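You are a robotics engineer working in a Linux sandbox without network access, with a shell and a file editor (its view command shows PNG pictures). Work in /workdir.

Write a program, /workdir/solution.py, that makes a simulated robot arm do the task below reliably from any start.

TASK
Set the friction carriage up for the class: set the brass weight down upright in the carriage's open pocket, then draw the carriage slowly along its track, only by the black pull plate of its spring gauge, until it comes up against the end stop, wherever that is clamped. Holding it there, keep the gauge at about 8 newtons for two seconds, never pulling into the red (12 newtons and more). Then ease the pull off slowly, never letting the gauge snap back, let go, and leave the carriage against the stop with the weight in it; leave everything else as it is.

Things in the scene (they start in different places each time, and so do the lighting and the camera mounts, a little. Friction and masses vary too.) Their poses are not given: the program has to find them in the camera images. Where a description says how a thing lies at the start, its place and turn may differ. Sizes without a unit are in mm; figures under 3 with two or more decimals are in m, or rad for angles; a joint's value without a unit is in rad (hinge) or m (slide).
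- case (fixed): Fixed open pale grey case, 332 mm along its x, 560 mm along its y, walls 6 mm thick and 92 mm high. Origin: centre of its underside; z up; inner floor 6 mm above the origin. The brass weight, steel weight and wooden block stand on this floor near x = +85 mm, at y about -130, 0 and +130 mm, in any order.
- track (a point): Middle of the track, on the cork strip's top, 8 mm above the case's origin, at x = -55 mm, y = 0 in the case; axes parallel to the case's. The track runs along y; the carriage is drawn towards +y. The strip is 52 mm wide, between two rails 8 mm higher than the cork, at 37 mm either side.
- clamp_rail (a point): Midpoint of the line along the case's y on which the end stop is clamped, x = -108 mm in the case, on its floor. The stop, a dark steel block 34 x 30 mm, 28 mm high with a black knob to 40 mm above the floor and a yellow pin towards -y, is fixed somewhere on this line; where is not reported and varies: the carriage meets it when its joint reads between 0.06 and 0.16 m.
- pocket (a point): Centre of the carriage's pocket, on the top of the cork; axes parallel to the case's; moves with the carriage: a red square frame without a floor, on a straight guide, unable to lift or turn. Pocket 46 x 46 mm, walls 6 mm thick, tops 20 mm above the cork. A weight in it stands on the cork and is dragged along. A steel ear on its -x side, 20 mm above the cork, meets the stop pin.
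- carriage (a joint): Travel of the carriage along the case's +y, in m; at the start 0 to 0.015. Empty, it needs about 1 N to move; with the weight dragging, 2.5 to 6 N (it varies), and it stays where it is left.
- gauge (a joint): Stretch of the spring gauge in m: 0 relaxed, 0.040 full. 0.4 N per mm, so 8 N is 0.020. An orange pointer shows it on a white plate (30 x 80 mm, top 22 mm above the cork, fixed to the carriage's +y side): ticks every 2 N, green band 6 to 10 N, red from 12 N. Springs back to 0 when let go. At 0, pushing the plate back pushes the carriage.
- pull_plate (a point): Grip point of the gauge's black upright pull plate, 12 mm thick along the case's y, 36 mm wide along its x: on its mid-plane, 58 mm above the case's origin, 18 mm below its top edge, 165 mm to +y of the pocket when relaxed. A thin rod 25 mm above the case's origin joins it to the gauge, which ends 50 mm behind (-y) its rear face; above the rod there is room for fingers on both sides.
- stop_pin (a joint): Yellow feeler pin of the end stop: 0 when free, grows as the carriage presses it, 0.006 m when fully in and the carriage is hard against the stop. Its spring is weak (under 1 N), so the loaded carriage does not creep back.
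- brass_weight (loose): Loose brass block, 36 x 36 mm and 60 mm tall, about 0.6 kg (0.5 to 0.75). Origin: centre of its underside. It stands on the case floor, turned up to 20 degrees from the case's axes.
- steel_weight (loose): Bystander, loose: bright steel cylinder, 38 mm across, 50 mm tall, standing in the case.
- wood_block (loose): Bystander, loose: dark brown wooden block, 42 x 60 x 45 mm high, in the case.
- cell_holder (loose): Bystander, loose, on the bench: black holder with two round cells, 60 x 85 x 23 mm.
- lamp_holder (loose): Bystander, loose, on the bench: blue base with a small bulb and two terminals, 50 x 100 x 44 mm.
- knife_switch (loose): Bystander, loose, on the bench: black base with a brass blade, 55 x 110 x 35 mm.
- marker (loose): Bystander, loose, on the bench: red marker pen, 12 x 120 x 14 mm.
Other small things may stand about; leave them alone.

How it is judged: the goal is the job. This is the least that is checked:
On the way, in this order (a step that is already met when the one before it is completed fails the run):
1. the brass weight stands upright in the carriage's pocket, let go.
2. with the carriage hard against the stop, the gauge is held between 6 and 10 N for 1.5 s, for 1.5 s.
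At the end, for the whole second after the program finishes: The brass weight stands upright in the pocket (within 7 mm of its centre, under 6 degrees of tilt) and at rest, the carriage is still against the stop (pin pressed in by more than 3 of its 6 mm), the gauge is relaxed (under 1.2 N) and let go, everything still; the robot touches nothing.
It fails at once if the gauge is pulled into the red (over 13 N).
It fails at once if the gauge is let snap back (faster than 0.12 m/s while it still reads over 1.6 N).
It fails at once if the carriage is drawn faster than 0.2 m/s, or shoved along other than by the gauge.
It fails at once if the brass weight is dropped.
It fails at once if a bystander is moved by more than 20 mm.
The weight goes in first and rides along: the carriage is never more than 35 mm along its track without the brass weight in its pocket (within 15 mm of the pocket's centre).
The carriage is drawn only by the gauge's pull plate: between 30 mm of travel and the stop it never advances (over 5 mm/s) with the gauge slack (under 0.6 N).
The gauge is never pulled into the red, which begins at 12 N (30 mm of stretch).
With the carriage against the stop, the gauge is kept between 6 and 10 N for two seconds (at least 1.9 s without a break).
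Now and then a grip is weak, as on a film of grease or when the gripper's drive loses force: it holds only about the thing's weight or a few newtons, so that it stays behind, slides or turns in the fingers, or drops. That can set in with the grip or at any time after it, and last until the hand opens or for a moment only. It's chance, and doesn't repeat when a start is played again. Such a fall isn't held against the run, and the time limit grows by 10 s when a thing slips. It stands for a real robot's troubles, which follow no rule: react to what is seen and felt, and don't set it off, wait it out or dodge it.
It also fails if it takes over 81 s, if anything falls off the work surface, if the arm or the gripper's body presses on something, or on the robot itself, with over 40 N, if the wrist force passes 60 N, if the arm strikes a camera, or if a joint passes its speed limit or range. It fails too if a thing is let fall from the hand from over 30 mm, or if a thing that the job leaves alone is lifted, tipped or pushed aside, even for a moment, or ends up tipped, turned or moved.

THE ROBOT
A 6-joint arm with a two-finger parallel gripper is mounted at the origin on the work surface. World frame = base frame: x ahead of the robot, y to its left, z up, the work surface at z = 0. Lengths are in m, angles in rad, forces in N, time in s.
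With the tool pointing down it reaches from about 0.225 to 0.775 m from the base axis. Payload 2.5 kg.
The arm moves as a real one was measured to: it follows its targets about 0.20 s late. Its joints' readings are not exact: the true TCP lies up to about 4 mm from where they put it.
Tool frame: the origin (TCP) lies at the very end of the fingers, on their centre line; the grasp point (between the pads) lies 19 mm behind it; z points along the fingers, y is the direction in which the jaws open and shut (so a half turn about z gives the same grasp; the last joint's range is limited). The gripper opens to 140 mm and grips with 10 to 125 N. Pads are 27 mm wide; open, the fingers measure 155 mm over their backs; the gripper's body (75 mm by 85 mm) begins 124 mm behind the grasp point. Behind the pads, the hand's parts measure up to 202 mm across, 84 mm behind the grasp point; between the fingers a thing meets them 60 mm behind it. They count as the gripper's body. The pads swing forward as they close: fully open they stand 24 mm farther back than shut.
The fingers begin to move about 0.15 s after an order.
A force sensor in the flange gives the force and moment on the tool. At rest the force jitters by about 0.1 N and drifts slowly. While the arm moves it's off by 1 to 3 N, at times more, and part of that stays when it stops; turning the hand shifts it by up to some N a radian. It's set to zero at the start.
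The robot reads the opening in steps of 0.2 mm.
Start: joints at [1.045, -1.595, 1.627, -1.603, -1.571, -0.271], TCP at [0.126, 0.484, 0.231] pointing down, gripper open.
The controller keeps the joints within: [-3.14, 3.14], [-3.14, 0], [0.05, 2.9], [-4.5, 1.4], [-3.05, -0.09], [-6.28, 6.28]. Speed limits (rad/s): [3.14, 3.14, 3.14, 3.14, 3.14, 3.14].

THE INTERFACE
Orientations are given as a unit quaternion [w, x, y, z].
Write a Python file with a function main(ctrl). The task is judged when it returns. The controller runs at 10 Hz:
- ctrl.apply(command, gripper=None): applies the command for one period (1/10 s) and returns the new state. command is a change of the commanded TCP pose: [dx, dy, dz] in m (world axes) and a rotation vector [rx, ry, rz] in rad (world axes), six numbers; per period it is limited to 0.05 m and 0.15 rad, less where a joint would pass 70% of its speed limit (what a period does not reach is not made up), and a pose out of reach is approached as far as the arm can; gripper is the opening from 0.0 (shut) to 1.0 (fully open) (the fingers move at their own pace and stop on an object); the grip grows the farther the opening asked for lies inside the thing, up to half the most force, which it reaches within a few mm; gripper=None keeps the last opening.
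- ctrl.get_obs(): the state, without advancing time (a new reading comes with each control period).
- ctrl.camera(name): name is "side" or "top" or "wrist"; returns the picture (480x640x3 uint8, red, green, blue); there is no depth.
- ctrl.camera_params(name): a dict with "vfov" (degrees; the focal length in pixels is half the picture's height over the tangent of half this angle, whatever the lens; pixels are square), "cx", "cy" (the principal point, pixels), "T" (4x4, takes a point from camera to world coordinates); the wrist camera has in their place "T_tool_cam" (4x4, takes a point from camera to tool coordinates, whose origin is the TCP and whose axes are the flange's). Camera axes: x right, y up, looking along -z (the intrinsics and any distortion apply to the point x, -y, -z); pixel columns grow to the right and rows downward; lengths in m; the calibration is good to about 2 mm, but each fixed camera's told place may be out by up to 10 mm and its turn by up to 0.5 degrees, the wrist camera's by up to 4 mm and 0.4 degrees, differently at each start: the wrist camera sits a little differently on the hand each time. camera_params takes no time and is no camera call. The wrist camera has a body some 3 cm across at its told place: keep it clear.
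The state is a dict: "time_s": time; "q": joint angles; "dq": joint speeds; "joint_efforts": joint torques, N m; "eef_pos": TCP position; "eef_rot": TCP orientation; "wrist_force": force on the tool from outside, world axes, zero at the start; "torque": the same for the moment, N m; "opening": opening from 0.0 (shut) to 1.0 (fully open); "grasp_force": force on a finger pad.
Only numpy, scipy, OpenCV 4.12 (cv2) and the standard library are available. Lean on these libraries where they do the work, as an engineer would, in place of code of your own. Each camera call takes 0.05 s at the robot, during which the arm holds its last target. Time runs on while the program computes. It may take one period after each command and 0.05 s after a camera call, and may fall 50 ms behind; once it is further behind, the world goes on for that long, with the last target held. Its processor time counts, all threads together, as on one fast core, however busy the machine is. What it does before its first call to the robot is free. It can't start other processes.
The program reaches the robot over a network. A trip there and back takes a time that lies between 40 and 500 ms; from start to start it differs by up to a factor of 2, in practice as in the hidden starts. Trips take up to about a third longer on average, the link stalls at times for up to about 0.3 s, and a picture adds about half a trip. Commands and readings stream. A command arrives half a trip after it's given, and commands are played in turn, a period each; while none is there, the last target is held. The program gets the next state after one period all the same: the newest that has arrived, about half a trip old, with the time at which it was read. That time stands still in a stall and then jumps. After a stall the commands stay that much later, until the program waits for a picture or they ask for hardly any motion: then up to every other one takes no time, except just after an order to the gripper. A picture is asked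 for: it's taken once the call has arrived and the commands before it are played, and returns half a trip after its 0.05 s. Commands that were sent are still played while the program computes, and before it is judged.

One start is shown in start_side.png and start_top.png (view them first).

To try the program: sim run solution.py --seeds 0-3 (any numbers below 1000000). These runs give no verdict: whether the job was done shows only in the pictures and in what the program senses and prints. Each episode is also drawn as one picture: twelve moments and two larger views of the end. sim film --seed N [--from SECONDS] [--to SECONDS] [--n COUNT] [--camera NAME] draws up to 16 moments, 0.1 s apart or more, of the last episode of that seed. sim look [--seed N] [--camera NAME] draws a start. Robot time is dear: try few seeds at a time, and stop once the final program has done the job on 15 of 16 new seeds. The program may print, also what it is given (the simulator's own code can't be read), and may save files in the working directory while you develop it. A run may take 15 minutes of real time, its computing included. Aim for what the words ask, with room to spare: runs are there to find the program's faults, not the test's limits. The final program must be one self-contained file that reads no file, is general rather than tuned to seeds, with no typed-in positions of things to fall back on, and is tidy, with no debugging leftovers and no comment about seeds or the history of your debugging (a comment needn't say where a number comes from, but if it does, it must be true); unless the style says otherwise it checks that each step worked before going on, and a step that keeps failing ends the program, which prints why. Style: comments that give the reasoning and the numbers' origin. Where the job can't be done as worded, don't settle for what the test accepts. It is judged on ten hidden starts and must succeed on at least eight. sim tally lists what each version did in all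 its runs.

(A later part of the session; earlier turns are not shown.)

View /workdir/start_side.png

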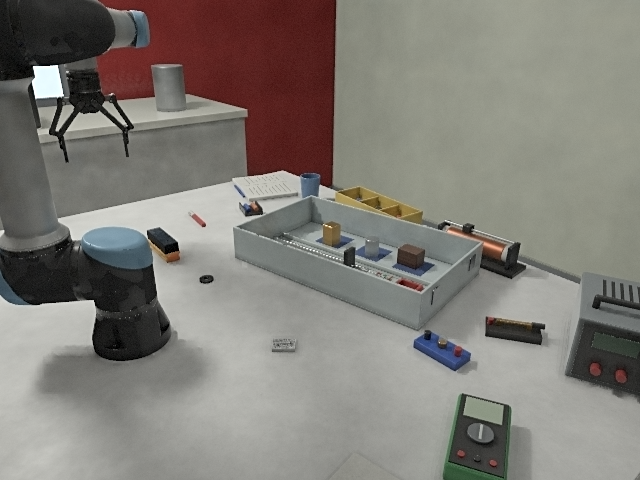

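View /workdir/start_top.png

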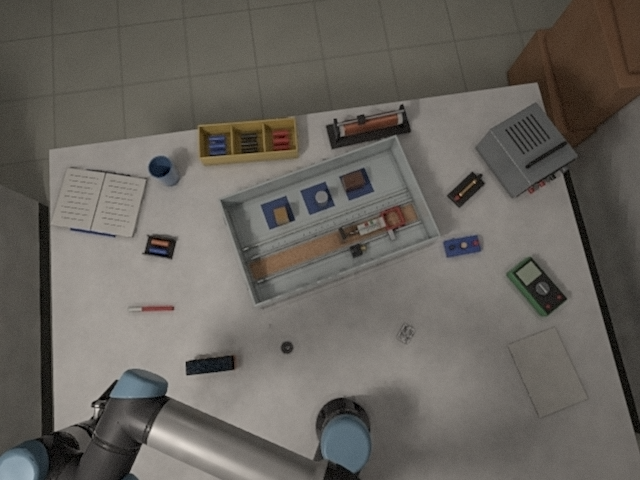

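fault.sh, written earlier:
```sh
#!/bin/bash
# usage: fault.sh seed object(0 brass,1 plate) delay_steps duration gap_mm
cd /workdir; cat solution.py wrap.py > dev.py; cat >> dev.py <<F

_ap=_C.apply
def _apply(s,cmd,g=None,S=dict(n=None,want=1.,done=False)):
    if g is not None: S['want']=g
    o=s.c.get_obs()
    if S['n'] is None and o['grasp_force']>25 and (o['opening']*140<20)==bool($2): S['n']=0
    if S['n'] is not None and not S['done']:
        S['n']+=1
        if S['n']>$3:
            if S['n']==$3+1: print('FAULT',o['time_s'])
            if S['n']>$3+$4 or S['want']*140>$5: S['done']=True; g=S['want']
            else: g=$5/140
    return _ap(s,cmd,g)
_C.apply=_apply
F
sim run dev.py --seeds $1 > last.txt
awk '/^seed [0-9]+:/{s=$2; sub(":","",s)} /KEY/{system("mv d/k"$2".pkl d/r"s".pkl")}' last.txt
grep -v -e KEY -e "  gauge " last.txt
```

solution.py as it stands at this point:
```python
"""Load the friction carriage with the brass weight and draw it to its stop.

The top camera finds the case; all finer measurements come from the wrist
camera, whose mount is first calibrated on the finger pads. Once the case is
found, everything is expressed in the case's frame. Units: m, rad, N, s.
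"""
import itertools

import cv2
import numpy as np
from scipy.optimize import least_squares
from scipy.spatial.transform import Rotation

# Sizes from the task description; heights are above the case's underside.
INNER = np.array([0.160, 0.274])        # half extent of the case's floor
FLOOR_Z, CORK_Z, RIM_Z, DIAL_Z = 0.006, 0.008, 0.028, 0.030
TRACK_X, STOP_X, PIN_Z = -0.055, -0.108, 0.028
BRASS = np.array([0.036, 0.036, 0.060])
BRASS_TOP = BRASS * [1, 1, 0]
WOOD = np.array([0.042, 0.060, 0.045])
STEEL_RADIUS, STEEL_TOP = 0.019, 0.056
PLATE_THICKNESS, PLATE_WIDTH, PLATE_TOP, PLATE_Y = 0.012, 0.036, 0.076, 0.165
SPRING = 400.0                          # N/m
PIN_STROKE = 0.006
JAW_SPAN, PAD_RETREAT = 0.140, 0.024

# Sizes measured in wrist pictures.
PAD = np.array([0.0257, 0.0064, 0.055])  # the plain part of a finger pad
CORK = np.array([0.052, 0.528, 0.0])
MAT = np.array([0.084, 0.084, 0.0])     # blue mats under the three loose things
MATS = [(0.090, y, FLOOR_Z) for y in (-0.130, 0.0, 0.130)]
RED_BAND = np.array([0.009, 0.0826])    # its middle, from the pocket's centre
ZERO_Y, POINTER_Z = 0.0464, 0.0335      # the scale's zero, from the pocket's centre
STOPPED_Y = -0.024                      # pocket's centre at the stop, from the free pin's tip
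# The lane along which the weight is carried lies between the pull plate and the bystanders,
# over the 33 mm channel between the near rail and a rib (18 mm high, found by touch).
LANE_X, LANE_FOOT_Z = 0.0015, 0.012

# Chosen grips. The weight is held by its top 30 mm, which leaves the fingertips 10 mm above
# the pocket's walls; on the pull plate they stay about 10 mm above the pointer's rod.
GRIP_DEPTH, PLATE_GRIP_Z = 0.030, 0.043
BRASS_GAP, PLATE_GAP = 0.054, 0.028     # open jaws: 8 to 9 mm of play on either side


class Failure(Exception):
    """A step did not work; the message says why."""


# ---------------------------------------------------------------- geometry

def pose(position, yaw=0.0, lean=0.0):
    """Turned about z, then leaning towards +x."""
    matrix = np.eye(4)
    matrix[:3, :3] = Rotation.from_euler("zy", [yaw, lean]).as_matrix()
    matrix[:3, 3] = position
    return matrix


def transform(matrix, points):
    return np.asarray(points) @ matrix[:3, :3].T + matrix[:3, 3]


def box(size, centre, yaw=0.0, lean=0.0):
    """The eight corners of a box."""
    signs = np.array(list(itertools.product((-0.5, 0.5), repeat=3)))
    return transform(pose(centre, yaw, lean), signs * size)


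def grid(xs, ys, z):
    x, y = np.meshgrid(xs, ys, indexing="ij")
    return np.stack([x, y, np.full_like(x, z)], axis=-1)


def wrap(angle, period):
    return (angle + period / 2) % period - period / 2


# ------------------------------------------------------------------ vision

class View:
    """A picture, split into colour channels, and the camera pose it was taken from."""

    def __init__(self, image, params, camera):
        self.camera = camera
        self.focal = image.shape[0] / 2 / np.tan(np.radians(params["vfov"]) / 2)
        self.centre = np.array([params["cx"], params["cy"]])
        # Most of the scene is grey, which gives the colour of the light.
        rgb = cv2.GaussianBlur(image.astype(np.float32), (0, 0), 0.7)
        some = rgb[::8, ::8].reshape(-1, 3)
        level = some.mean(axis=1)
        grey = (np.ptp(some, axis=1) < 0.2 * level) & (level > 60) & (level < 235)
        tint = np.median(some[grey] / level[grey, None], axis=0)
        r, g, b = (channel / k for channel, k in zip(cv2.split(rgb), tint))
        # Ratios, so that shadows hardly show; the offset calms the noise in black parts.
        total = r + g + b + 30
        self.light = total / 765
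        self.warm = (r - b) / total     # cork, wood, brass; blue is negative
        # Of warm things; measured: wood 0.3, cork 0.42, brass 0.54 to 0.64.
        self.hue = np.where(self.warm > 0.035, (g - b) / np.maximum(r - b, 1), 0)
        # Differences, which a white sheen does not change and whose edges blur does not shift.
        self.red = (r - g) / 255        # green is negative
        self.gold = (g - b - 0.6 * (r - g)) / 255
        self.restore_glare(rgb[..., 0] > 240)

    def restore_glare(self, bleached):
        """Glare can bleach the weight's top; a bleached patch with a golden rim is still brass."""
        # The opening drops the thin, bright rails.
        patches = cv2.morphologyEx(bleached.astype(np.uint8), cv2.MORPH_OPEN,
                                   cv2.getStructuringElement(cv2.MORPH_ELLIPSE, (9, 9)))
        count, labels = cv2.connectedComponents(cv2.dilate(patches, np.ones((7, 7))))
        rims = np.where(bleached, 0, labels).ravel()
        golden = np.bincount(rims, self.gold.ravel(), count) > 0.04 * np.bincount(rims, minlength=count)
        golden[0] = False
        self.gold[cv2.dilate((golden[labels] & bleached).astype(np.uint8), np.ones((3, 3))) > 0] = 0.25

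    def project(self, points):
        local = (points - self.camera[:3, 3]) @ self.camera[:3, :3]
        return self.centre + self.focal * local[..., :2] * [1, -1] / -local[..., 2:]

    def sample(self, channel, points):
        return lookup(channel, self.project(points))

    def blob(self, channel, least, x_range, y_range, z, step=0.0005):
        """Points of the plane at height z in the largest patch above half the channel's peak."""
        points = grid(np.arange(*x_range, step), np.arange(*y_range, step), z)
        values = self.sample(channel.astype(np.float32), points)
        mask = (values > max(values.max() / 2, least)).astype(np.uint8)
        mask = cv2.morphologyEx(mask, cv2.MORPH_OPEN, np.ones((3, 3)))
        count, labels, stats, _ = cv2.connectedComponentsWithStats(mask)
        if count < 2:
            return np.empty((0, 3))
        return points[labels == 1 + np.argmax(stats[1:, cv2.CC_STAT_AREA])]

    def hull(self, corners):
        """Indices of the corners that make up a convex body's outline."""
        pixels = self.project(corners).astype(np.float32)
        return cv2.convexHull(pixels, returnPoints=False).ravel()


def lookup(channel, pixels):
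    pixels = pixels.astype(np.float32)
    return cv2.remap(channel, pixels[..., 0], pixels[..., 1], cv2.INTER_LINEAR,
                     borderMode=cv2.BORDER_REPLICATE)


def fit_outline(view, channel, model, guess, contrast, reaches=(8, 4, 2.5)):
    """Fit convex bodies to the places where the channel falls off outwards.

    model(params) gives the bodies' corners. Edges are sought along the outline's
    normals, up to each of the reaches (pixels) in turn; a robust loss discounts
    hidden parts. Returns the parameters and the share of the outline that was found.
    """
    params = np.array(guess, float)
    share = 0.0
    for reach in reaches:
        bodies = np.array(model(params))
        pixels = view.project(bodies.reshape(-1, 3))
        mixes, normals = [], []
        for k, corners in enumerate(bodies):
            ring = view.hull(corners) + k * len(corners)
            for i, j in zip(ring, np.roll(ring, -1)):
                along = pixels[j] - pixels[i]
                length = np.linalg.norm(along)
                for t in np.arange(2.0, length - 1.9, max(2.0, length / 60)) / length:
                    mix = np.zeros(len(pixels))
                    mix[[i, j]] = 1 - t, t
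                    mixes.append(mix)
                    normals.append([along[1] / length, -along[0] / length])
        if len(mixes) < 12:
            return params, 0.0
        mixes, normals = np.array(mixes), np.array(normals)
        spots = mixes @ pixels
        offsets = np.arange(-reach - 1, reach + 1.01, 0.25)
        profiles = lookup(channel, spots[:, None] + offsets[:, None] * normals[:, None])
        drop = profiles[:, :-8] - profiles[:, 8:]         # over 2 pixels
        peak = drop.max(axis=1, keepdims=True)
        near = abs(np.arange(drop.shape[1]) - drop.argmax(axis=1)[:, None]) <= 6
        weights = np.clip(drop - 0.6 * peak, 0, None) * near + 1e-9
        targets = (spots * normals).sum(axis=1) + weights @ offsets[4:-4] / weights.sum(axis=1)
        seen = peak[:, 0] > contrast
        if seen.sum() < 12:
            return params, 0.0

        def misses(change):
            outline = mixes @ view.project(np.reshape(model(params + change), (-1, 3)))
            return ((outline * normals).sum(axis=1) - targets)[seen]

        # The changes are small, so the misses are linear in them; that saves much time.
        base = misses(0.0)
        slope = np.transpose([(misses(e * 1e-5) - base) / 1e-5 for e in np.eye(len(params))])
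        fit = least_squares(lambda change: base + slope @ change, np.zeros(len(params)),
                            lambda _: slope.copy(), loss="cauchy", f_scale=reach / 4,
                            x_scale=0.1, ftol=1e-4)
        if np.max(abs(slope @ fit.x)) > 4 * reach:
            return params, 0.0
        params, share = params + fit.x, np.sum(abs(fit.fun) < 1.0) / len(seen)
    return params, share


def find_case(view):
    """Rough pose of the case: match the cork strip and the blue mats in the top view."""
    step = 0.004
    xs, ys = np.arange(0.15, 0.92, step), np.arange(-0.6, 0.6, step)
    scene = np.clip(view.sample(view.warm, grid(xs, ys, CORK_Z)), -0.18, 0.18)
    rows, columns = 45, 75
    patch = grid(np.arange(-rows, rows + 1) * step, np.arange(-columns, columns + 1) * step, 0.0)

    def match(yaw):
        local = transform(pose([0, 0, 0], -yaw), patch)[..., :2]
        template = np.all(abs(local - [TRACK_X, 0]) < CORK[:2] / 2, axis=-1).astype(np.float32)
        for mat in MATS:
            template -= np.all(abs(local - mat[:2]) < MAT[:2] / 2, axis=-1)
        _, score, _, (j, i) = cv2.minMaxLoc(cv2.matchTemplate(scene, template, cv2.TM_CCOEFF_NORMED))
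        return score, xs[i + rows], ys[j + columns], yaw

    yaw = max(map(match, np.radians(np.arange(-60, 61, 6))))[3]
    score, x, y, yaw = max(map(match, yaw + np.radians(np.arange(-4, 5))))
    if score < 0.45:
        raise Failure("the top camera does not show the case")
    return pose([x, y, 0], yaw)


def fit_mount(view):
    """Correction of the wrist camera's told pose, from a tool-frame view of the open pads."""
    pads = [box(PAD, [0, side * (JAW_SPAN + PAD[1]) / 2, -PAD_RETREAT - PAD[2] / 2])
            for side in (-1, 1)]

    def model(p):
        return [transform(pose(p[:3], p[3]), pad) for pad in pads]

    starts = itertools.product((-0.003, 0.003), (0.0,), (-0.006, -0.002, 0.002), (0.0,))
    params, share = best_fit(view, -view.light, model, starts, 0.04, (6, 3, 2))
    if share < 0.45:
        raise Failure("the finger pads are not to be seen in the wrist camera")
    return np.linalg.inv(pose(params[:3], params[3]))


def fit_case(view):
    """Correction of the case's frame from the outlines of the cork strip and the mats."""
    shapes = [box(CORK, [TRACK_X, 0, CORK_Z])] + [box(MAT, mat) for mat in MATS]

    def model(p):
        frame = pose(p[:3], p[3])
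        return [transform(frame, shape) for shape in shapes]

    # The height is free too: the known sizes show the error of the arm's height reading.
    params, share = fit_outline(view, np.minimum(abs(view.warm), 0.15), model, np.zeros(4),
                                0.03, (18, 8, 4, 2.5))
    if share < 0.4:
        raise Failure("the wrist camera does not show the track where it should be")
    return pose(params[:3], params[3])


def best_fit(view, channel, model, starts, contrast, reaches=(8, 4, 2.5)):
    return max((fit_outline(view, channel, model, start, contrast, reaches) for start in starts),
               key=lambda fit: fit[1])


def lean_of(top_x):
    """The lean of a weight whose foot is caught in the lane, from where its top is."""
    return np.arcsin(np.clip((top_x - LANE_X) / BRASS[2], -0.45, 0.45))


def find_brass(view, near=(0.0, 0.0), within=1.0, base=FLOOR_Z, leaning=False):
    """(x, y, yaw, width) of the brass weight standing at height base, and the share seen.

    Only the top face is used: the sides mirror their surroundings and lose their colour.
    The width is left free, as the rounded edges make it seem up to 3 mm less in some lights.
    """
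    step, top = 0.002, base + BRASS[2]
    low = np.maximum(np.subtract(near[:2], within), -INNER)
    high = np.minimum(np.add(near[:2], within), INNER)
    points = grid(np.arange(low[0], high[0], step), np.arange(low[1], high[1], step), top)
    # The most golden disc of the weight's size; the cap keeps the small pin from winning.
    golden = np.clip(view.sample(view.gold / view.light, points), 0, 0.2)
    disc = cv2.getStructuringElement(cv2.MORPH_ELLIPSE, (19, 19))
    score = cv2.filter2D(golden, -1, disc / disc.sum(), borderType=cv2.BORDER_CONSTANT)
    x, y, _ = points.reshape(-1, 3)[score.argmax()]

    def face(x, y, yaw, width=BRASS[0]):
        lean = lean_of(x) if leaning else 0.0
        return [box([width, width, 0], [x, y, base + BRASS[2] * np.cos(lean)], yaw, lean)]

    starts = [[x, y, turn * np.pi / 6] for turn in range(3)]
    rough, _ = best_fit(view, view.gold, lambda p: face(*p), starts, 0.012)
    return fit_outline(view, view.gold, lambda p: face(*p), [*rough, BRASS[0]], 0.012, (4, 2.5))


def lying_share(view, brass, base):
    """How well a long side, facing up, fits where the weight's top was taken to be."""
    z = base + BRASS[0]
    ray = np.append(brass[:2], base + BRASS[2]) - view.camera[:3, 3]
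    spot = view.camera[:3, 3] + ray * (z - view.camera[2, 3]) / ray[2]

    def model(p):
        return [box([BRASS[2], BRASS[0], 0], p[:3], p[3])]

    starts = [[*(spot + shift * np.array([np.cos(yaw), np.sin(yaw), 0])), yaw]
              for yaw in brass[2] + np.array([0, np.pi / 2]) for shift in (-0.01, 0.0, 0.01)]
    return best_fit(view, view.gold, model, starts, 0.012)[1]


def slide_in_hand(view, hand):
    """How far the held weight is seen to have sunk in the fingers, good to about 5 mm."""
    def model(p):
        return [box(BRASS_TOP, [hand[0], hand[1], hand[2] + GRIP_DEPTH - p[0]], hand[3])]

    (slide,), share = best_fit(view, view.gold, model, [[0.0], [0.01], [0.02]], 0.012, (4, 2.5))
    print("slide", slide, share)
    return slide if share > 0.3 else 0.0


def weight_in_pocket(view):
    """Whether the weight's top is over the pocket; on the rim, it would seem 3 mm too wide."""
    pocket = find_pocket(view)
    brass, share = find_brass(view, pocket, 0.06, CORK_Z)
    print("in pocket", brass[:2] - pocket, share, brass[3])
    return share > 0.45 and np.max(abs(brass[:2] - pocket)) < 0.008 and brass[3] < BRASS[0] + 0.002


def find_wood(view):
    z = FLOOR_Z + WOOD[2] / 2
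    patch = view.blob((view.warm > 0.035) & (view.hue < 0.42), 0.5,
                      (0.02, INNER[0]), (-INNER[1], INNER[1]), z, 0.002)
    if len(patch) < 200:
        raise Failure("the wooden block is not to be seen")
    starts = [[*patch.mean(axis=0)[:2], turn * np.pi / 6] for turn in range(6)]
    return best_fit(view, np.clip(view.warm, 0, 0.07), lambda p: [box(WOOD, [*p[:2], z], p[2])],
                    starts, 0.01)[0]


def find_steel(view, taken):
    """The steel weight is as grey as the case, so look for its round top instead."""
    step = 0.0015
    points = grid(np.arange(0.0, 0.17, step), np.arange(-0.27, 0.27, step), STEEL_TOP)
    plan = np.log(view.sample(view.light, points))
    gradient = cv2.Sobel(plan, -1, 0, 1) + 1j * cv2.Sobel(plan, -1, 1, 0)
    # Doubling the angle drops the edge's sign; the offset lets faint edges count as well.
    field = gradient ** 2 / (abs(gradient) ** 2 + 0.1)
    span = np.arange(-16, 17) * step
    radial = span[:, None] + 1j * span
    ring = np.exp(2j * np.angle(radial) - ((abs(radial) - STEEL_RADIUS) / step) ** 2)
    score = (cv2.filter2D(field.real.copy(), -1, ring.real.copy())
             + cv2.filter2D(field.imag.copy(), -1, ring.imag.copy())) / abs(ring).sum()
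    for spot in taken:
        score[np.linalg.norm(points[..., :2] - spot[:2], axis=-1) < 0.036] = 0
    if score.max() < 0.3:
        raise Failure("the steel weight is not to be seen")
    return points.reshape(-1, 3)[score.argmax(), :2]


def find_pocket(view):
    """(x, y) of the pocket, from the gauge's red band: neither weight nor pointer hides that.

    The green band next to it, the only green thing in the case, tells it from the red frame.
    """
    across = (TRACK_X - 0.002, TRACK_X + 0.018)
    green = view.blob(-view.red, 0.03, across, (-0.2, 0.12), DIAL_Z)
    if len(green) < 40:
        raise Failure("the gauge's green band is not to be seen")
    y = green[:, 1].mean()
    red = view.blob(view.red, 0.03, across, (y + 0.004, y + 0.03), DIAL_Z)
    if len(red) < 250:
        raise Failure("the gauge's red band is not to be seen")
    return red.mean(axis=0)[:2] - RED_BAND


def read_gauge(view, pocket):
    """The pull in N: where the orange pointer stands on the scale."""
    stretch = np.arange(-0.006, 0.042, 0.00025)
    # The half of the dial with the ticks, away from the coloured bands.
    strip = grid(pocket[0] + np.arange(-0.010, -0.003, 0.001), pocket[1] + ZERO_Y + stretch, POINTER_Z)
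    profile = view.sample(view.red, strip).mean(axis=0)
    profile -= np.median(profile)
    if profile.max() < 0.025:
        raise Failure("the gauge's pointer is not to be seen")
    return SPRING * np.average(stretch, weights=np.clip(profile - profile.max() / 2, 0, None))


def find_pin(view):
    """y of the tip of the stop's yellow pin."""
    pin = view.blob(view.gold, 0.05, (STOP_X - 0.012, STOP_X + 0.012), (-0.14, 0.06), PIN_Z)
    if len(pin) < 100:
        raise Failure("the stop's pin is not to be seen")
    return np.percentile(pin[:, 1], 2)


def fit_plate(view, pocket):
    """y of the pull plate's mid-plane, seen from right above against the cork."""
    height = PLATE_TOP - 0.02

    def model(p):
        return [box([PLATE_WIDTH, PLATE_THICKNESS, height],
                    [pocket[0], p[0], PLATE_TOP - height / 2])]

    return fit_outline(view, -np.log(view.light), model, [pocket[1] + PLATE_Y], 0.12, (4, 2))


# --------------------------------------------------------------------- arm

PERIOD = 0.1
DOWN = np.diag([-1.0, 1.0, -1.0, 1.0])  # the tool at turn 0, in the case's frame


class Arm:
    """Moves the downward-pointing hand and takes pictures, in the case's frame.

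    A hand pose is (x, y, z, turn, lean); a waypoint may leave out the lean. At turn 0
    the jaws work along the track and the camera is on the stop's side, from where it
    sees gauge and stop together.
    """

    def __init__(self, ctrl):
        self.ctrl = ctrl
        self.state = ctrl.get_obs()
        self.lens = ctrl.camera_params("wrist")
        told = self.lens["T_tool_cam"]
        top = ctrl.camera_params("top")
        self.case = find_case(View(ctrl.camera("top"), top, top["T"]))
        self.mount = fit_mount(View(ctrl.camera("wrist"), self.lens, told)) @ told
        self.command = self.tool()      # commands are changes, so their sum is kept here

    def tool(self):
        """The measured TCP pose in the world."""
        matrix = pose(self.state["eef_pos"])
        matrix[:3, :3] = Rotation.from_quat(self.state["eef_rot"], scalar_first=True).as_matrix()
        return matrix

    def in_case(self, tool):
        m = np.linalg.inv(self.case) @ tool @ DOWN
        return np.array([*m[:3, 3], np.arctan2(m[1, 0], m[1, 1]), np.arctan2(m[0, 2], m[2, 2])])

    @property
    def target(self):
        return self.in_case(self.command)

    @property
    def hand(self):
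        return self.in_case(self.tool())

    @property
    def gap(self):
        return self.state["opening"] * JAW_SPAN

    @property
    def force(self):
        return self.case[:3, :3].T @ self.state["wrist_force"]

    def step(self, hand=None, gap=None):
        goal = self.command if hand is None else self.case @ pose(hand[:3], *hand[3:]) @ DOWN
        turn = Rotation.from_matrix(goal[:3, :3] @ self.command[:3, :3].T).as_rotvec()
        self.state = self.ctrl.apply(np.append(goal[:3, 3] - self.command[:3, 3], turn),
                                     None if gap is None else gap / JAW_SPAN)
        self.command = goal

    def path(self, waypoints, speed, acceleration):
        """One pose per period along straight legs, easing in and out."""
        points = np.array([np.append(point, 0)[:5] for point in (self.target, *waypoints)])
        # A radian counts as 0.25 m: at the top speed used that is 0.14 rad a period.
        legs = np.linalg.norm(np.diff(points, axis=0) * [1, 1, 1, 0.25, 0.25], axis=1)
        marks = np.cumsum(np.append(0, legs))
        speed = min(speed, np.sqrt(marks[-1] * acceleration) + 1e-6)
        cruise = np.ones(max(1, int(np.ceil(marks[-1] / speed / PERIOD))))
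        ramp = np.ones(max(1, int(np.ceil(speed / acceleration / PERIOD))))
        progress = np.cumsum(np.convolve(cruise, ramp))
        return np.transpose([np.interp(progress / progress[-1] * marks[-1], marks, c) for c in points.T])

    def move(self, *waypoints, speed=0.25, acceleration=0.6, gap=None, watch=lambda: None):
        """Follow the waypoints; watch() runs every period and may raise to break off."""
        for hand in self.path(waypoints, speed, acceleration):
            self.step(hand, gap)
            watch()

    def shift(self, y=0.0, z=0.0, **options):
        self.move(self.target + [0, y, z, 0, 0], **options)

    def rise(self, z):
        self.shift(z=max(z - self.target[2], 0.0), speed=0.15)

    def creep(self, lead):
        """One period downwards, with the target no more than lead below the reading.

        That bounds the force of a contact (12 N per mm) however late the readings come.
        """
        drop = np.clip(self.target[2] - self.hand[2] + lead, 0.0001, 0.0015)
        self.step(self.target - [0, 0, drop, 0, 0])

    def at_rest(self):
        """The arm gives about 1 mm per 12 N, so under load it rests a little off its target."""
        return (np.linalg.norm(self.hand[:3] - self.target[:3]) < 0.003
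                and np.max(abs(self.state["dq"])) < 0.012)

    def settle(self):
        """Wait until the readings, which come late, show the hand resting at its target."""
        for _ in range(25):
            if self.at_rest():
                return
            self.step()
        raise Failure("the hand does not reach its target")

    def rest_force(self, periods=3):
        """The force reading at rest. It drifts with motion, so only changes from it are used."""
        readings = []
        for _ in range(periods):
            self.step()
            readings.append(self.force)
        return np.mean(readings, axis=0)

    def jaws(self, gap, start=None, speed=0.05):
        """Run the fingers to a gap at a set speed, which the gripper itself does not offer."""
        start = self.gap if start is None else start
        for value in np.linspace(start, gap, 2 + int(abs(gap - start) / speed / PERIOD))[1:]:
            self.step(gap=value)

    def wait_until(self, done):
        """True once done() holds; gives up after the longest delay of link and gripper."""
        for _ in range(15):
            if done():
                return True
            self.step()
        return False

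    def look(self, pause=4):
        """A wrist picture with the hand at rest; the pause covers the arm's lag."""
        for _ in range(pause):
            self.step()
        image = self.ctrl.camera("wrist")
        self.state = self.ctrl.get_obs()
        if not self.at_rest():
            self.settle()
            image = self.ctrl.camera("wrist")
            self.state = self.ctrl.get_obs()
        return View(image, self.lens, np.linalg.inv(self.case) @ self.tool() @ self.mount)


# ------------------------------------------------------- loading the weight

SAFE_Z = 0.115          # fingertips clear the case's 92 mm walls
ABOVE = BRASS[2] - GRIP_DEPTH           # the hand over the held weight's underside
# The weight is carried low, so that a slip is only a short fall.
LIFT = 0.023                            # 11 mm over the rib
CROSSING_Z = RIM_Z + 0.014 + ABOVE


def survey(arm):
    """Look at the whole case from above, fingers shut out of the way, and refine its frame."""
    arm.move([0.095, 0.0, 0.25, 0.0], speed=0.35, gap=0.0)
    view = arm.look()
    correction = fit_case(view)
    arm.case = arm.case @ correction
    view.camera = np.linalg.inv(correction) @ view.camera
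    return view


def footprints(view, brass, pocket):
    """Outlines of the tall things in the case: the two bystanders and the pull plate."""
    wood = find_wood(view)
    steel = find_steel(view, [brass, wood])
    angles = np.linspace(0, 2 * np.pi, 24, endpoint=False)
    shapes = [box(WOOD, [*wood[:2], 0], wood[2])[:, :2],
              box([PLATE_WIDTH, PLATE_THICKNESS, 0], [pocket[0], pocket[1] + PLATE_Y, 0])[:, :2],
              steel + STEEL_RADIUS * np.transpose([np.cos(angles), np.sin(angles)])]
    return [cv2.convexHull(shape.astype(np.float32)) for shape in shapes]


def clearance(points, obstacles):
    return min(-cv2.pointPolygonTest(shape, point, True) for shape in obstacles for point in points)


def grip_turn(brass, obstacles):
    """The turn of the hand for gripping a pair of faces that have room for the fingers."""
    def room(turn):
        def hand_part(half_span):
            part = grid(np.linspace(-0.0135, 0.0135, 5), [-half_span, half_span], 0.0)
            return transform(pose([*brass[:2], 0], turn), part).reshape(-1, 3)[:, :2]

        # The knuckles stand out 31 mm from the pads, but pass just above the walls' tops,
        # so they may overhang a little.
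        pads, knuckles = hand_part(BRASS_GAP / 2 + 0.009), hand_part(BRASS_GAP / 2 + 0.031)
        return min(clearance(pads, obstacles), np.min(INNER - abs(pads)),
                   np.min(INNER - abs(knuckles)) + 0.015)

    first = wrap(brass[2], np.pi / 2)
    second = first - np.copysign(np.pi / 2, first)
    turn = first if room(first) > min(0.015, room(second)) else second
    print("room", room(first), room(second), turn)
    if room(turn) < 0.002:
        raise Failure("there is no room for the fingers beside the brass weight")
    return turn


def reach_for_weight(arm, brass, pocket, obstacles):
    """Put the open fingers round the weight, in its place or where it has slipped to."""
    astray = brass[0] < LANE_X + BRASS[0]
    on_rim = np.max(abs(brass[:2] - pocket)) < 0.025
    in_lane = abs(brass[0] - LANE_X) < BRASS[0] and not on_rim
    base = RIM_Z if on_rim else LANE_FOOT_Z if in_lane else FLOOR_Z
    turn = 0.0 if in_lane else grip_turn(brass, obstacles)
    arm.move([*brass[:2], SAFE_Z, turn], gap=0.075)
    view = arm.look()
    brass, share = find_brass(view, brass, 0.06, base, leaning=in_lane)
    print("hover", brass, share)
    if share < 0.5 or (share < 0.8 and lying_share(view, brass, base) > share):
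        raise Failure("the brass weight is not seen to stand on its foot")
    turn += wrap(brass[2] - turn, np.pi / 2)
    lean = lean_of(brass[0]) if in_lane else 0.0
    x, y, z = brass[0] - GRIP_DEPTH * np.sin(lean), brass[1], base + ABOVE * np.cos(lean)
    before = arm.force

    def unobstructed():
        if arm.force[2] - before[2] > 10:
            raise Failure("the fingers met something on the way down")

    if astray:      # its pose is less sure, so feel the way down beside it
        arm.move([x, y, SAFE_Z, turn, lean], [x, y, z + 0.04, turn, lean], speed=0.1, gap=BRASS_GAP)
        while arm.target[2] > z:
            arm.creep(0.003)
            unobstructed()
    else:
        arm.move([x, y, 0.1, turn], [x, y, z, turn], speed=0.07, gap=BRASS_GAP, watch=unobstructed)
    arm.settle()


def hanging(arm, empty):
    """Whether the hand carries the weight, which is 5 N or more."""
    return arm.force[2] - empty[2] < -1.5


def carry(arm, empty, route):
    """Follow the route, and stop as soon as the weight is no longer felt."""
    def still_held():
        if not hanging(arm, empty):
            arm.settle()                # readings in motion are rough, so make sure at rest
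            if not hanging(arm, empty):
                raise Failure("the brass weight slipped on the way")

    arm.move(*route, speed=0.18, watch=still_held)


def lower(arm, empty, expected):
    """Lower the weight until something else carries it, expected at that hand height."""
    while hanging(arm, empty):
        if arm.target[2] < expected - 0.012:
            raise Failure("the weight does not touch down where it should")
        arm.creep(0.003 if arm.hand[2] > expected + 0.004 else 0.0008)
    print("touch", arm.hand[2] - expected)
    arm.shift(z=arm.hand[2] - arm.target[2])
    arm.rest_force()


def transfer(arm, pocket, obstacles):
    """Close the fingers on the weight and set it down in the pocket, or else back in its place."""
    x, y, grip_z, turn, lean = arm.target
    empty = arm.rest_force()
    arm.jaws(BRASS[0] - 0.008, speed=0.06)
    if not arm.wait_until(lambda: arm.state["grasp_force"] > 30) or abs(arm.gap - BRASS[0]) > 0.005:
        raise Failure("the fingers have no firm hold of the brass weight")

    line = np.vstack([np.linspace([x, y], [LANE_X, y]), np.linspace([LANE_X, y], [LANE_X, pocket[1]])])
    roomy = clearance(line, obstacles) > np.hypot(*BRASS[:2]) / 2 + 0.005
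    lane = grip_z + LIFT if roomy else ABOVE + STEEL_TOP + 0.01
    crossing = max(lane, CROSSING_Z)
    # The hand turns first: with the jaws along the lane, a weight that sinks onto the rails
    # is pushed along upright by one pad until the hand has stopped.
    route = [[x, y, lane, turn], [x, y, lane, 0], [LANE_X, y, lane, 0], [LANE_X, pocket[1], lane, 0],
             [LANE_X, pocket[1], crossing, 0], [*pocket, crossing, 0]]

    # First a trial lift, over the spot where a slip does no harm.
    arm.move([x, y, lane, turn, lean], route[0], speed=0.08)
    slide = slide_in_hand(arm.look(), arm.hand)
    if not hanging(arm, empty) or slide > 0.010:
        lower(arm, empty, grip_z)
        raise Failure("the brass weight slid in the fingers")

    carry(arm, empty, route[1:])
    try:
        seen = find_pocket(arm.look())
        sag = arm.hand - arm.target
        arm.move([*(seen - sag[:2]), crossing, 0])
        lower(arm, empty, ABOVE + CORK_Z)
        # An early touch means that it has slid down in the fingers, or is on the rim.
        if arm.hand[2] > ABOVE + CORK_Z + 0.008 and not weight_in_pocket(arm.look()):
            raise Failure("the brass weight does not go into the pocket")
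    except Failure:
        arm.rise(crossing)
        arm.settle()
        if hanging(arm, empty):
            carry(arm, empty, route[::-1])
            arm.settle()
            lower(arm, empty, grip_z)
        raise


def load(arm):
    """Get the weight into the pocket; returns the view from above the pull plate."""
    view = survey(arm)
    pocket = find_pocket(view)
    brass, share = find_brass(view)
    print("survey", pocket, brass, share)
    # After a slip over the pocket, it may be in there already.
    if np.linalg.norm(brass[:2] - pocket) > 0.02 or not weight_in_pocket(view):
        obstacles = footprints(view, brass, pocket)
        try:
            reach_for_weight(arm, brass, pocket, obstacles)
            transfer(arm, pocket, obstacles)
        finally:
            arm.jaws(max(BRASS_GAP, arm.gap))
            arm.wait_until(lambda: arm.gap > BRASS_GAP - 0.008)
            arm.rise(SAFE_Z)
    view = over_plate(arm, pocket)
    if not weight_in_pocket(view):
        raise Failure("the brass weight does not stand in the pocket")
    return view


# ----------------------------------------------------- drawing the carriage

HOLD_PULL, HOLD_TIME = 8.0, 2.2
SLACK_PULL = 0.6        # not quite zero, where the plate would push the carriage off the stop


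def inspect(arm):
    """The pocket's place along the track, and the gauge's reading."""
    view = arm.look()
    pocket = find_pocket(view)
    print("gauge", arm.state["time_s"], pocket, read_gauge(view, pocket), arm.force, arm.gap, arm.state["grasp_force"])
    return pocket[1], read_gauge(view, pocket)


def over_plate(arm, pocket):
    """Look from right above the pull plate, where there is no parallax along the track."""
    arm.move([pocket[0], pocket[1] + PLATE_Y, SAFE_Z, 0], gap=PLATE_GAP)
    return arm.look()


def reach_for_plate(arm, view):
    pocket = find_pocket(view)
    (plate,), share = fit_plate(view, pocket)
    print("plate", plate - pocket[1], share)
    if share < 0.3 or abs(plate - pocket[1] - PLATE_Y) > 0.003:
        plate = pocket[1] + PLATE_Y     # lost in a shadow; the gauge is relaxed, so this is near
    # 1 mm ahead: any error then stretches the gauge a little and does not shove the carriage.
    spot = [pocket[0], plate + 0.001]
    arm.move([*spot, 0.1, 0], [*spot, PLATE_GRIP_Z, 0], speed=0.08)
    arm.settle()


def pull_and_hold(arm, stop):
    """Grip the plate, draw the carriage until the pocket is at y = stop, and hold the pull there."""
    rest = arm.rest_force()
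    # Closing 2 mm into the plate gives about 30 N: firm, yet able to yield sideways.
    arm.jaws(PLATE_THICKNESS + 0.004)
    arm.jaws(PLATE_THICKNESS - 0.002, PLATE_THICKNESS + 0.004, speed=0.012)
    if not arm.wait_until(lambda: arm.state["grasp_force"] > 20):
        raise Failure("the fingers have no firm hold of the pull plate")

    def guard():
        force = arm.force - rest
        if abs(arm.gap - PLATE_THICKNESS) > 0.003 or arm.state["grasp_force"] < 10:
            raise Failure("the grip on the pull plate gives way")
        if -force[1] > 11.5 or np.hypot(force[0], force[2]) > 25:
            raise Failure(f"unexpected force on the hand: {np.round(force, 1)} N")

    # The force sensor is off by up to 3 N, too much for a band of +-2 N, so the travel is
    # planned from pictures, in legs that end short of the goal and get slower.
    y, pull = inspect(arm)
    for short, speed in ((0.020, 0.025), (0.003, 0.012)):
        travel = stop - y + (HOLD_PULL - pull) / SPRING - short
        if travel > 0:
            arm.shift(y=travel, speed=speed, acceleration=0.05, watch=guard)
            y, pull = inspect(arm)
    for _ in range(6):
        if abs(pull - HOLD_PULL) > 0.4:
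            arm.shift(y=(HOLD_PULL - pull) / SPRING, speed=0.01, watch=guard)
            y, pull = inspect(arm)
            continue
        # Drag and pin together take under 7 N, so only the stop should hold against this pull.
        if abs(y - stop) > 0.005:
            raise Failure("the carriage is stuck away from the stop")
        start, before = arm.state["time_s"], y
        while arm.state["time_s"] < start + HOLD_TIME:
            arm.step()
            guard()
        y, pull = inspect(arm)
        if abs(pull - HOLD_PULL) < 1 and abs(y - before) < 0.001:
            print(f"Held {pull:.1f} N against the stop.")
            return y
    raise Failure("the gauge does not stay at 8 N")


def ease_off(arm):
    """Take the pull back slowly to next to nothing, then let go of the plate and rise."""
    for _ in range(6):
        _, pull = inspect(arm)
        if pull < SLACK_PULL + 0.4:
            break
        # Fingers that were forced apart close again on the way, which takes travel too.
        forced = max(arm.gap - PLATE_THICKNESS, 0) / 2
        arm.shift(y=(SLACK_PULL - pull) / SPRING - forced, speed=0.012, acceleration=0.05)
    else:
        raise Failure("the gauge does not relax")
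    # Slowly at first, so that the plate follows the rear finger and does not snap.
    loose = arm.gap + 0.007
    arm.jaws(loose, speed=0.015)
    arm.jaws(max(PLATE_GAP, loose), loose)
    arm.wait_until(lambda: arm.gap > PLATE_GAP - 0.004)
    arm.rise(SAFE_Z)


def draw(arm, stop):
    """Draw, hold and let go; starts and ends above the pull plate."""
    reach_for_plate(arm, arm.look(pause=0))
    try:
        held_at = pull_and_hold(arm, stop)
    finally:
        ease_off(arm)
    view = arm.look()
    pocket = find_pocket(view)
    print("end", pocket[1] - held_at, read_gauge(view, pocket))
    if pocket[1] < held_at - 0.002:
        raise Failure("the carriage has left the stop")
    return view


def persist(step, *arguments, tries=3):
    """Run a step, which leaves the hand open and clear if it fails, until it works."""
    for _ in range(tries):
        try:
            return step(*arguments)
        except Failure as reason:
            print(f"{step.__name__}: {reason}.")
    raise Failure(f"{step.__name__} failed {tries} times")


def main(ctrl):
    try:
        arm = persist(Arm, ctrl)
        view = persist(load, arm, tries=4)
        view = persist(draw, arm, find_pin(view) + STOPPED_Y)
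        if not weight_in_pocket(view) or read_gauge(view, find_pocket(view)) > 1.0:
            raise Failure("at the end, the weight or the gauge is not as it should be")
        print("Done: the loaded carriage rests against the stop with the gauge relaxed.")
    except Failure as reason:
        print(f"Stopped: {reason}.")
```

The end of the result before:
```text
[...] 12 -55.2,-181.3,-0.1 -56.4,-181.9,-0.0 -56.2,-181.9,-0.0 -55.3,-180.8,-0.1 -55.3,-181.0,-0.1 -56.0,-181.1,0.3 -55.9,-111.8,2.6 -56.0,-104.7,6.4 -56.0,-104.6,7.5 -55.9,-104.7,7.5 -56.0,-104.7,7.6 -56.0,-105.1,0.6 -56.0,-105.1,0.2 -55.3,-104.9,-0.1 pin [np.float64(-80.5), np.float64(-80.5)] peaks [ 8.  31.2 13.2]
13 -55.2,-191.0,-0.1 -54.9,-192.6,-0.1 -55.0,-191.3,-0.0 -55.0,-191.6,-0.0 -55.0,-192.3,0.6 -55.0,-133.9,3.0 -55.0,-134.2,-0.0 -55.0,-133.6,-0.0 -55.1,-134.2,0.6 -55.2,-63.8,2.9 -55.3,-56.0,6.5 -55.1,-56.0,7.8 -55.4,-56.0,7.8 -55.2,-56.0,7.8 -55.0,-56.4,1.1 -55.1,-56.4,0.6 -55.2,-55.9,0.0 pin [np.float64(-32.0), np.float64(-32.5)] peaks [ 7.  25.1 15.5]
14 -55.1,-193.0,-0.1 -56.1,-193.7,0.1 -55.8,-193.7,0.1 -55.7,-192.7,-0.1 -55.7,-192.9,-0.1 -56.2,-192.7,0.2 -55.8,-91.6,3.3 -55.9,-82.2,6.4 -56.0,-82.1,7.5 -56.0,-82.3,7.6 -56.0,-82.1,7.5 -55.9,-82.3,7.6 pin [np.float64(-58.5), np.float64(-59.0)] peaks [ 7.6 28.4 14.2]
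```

```bash
cd /workdir; python3 - <<'E'
s=open('p1.py').read()
s=s.replace('''    """A step did not work; the message says why."""
''','''    """A step did not work but may be tried again; the message says why."""


class Halt(Exception):
    """The job cannot go on."""
''')
open('p1.py','w').write(s)
s=open('p2.py').read()
s=s.replace("        _, pull = inspect(arm)\n        if pull < SLACK","        _, pull = persist(inspect, arm)\n        if pull < SLACK").replace('raise Failure("the gauge does not relax")','raise Halt("the gauge does not relax, so the plate cannot be let go")')
s=s.replace('raise Failure(f"{step.__name__} failed','raise Halt(f"{step.__name__} failed').replace("    except Failure as reason:\n        print(f\"Stopped","    except (Failure, Halt) as reason:\n        print(f\"Stopped")
s=s.replace('raise Failure("at the end','raise Halt("at the end')
open('p2.py','w').write(s)
E
cat p1.py p2.py > solution.py; ./fault.sh 11 0 30 100 36.8; ./fault.sh 9 0 34 3 36.6
```

```text
seed 11: ran (30.67 s, 0.82 s of it while the program computed)
  peaks (forces smoothed over 0.04 s; joint_speed as a share of its limit): {'wrist_N': 5.98, 'joint_speed': 0.45}
  printed:
    survey [-0.0553 -0.1825] [0.0712 0.1367 0.6813 0.0363] 0.8909090909090909
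    room 0.055634331216235705 0.050237625111367964 0.6812626373611659
    hover [0.0729 0.1375 0.6724 0.0349] 0.7948717948717948
    slide 0.003453454896793532 0.6513761467889908
    FAULT 11.7333
    load: the brass weight slipped on the way.
    survey [-0.0553 -0.1823] [-0.0355 -0.0506  1.5659  0.0317] 0.7592592592592593
    room -0.0032286271452903748 0.013584746047854424 1.565886567016725
    hover [-0.0396 -0.0561  1.6162  0.0332] 0.68
    load: the brass weight is not seen to stand on its foot.
    survey [-0.0552 -0.1824] [-0.0354 -0.0507  1.5659  0.0318] 0.7592592592592593
    room -0.003334715962409973 0.013690203428268433 1.5658650480303242
    hover [-0.0395 -0.0562  1.6135  0.0332] 0.6933333333333334
    load: the brass weight is not seen to stand on its foot.
    survey [-0.0555 -0.1821] [-0.0355 -0.0506  1.5585  0.0317] 0.7592592592592593
    room -0.003421190194785595 0.013558618724346161 1.5584589178819632
    hover [-0.0397 -0.0562  1.626   0.0334] 0.7066666666666667
    load: the brass weight is not seen to stand on its foot.
    Stopped: load failed 4 times.
seed 11 drawn, picture: /workdir/pics/film_42_11.png
1 run
seed 9: ran (50.34 s, 0.62 s of it while the program computed)
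  peaks (forces smoothed over 0.04 s; joint_speed as a share of its limit): {'wrist_N': 19.63, 'joint_speed': 0.44}
  printed:
    survey [-0.0551 -0.1808] [0.1064 0.2039 0.5714 0.0357] 0.8909090909090909
    room 0.02276392549457676 0.012500134225317108 0.5713748153605602
    hover [0.107  0.2043 0.5756 0.0356] 0.7777777777777778
    slide 0.0023598359316014984 0.5855855855855856
    FAULT 12.575
    load: the brass weight slipped on the way.
    survey [-0.055 -0.181] [ 0.0056 -0.0355  0.0123  0.0314] 0.7222222222222222
    hover [-0.0219 -0.0376 -0.0219  0.0354] 0.7738095238095238
    slide 0.0007441806996075556 0.5315315315315315
    touch 0.017698920756681148
    in pocket [0.0074 0.0006] 0.6036036036036037 0.03946247445715661
    touch 0.007418328007429094
    load: the brass weight does not go into the pocket.
    survey [-0.0549 -0.1915] [ 0.0619 -0.0347  0.0435  0.0331] 0.75
    room -0.010238270120151646 0.01953414497746331 -1.527249042237612
    hover [ 0.0426 -0.0333  0.0735  0.0338] 0.7402597402597403
    load: the brass weight is not seen to stand on its foot.
    survey [-0.055  -0.1915] [ 0.0618 -0.0346  0.0435  0.0333] 0.75
    room -0.01029329366520576 0.019426525215376057 -1.527277273702891
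    hover [ 0.0427 -0.0332  0.0657  0.0338] 0.7532467532467533
    load: the brass weight is not seen to stand on its foot.
    Stopped: load failed 4 times.
seed 9 drawn, picture: /workdir/pics/film_43_9.png
1 run
```

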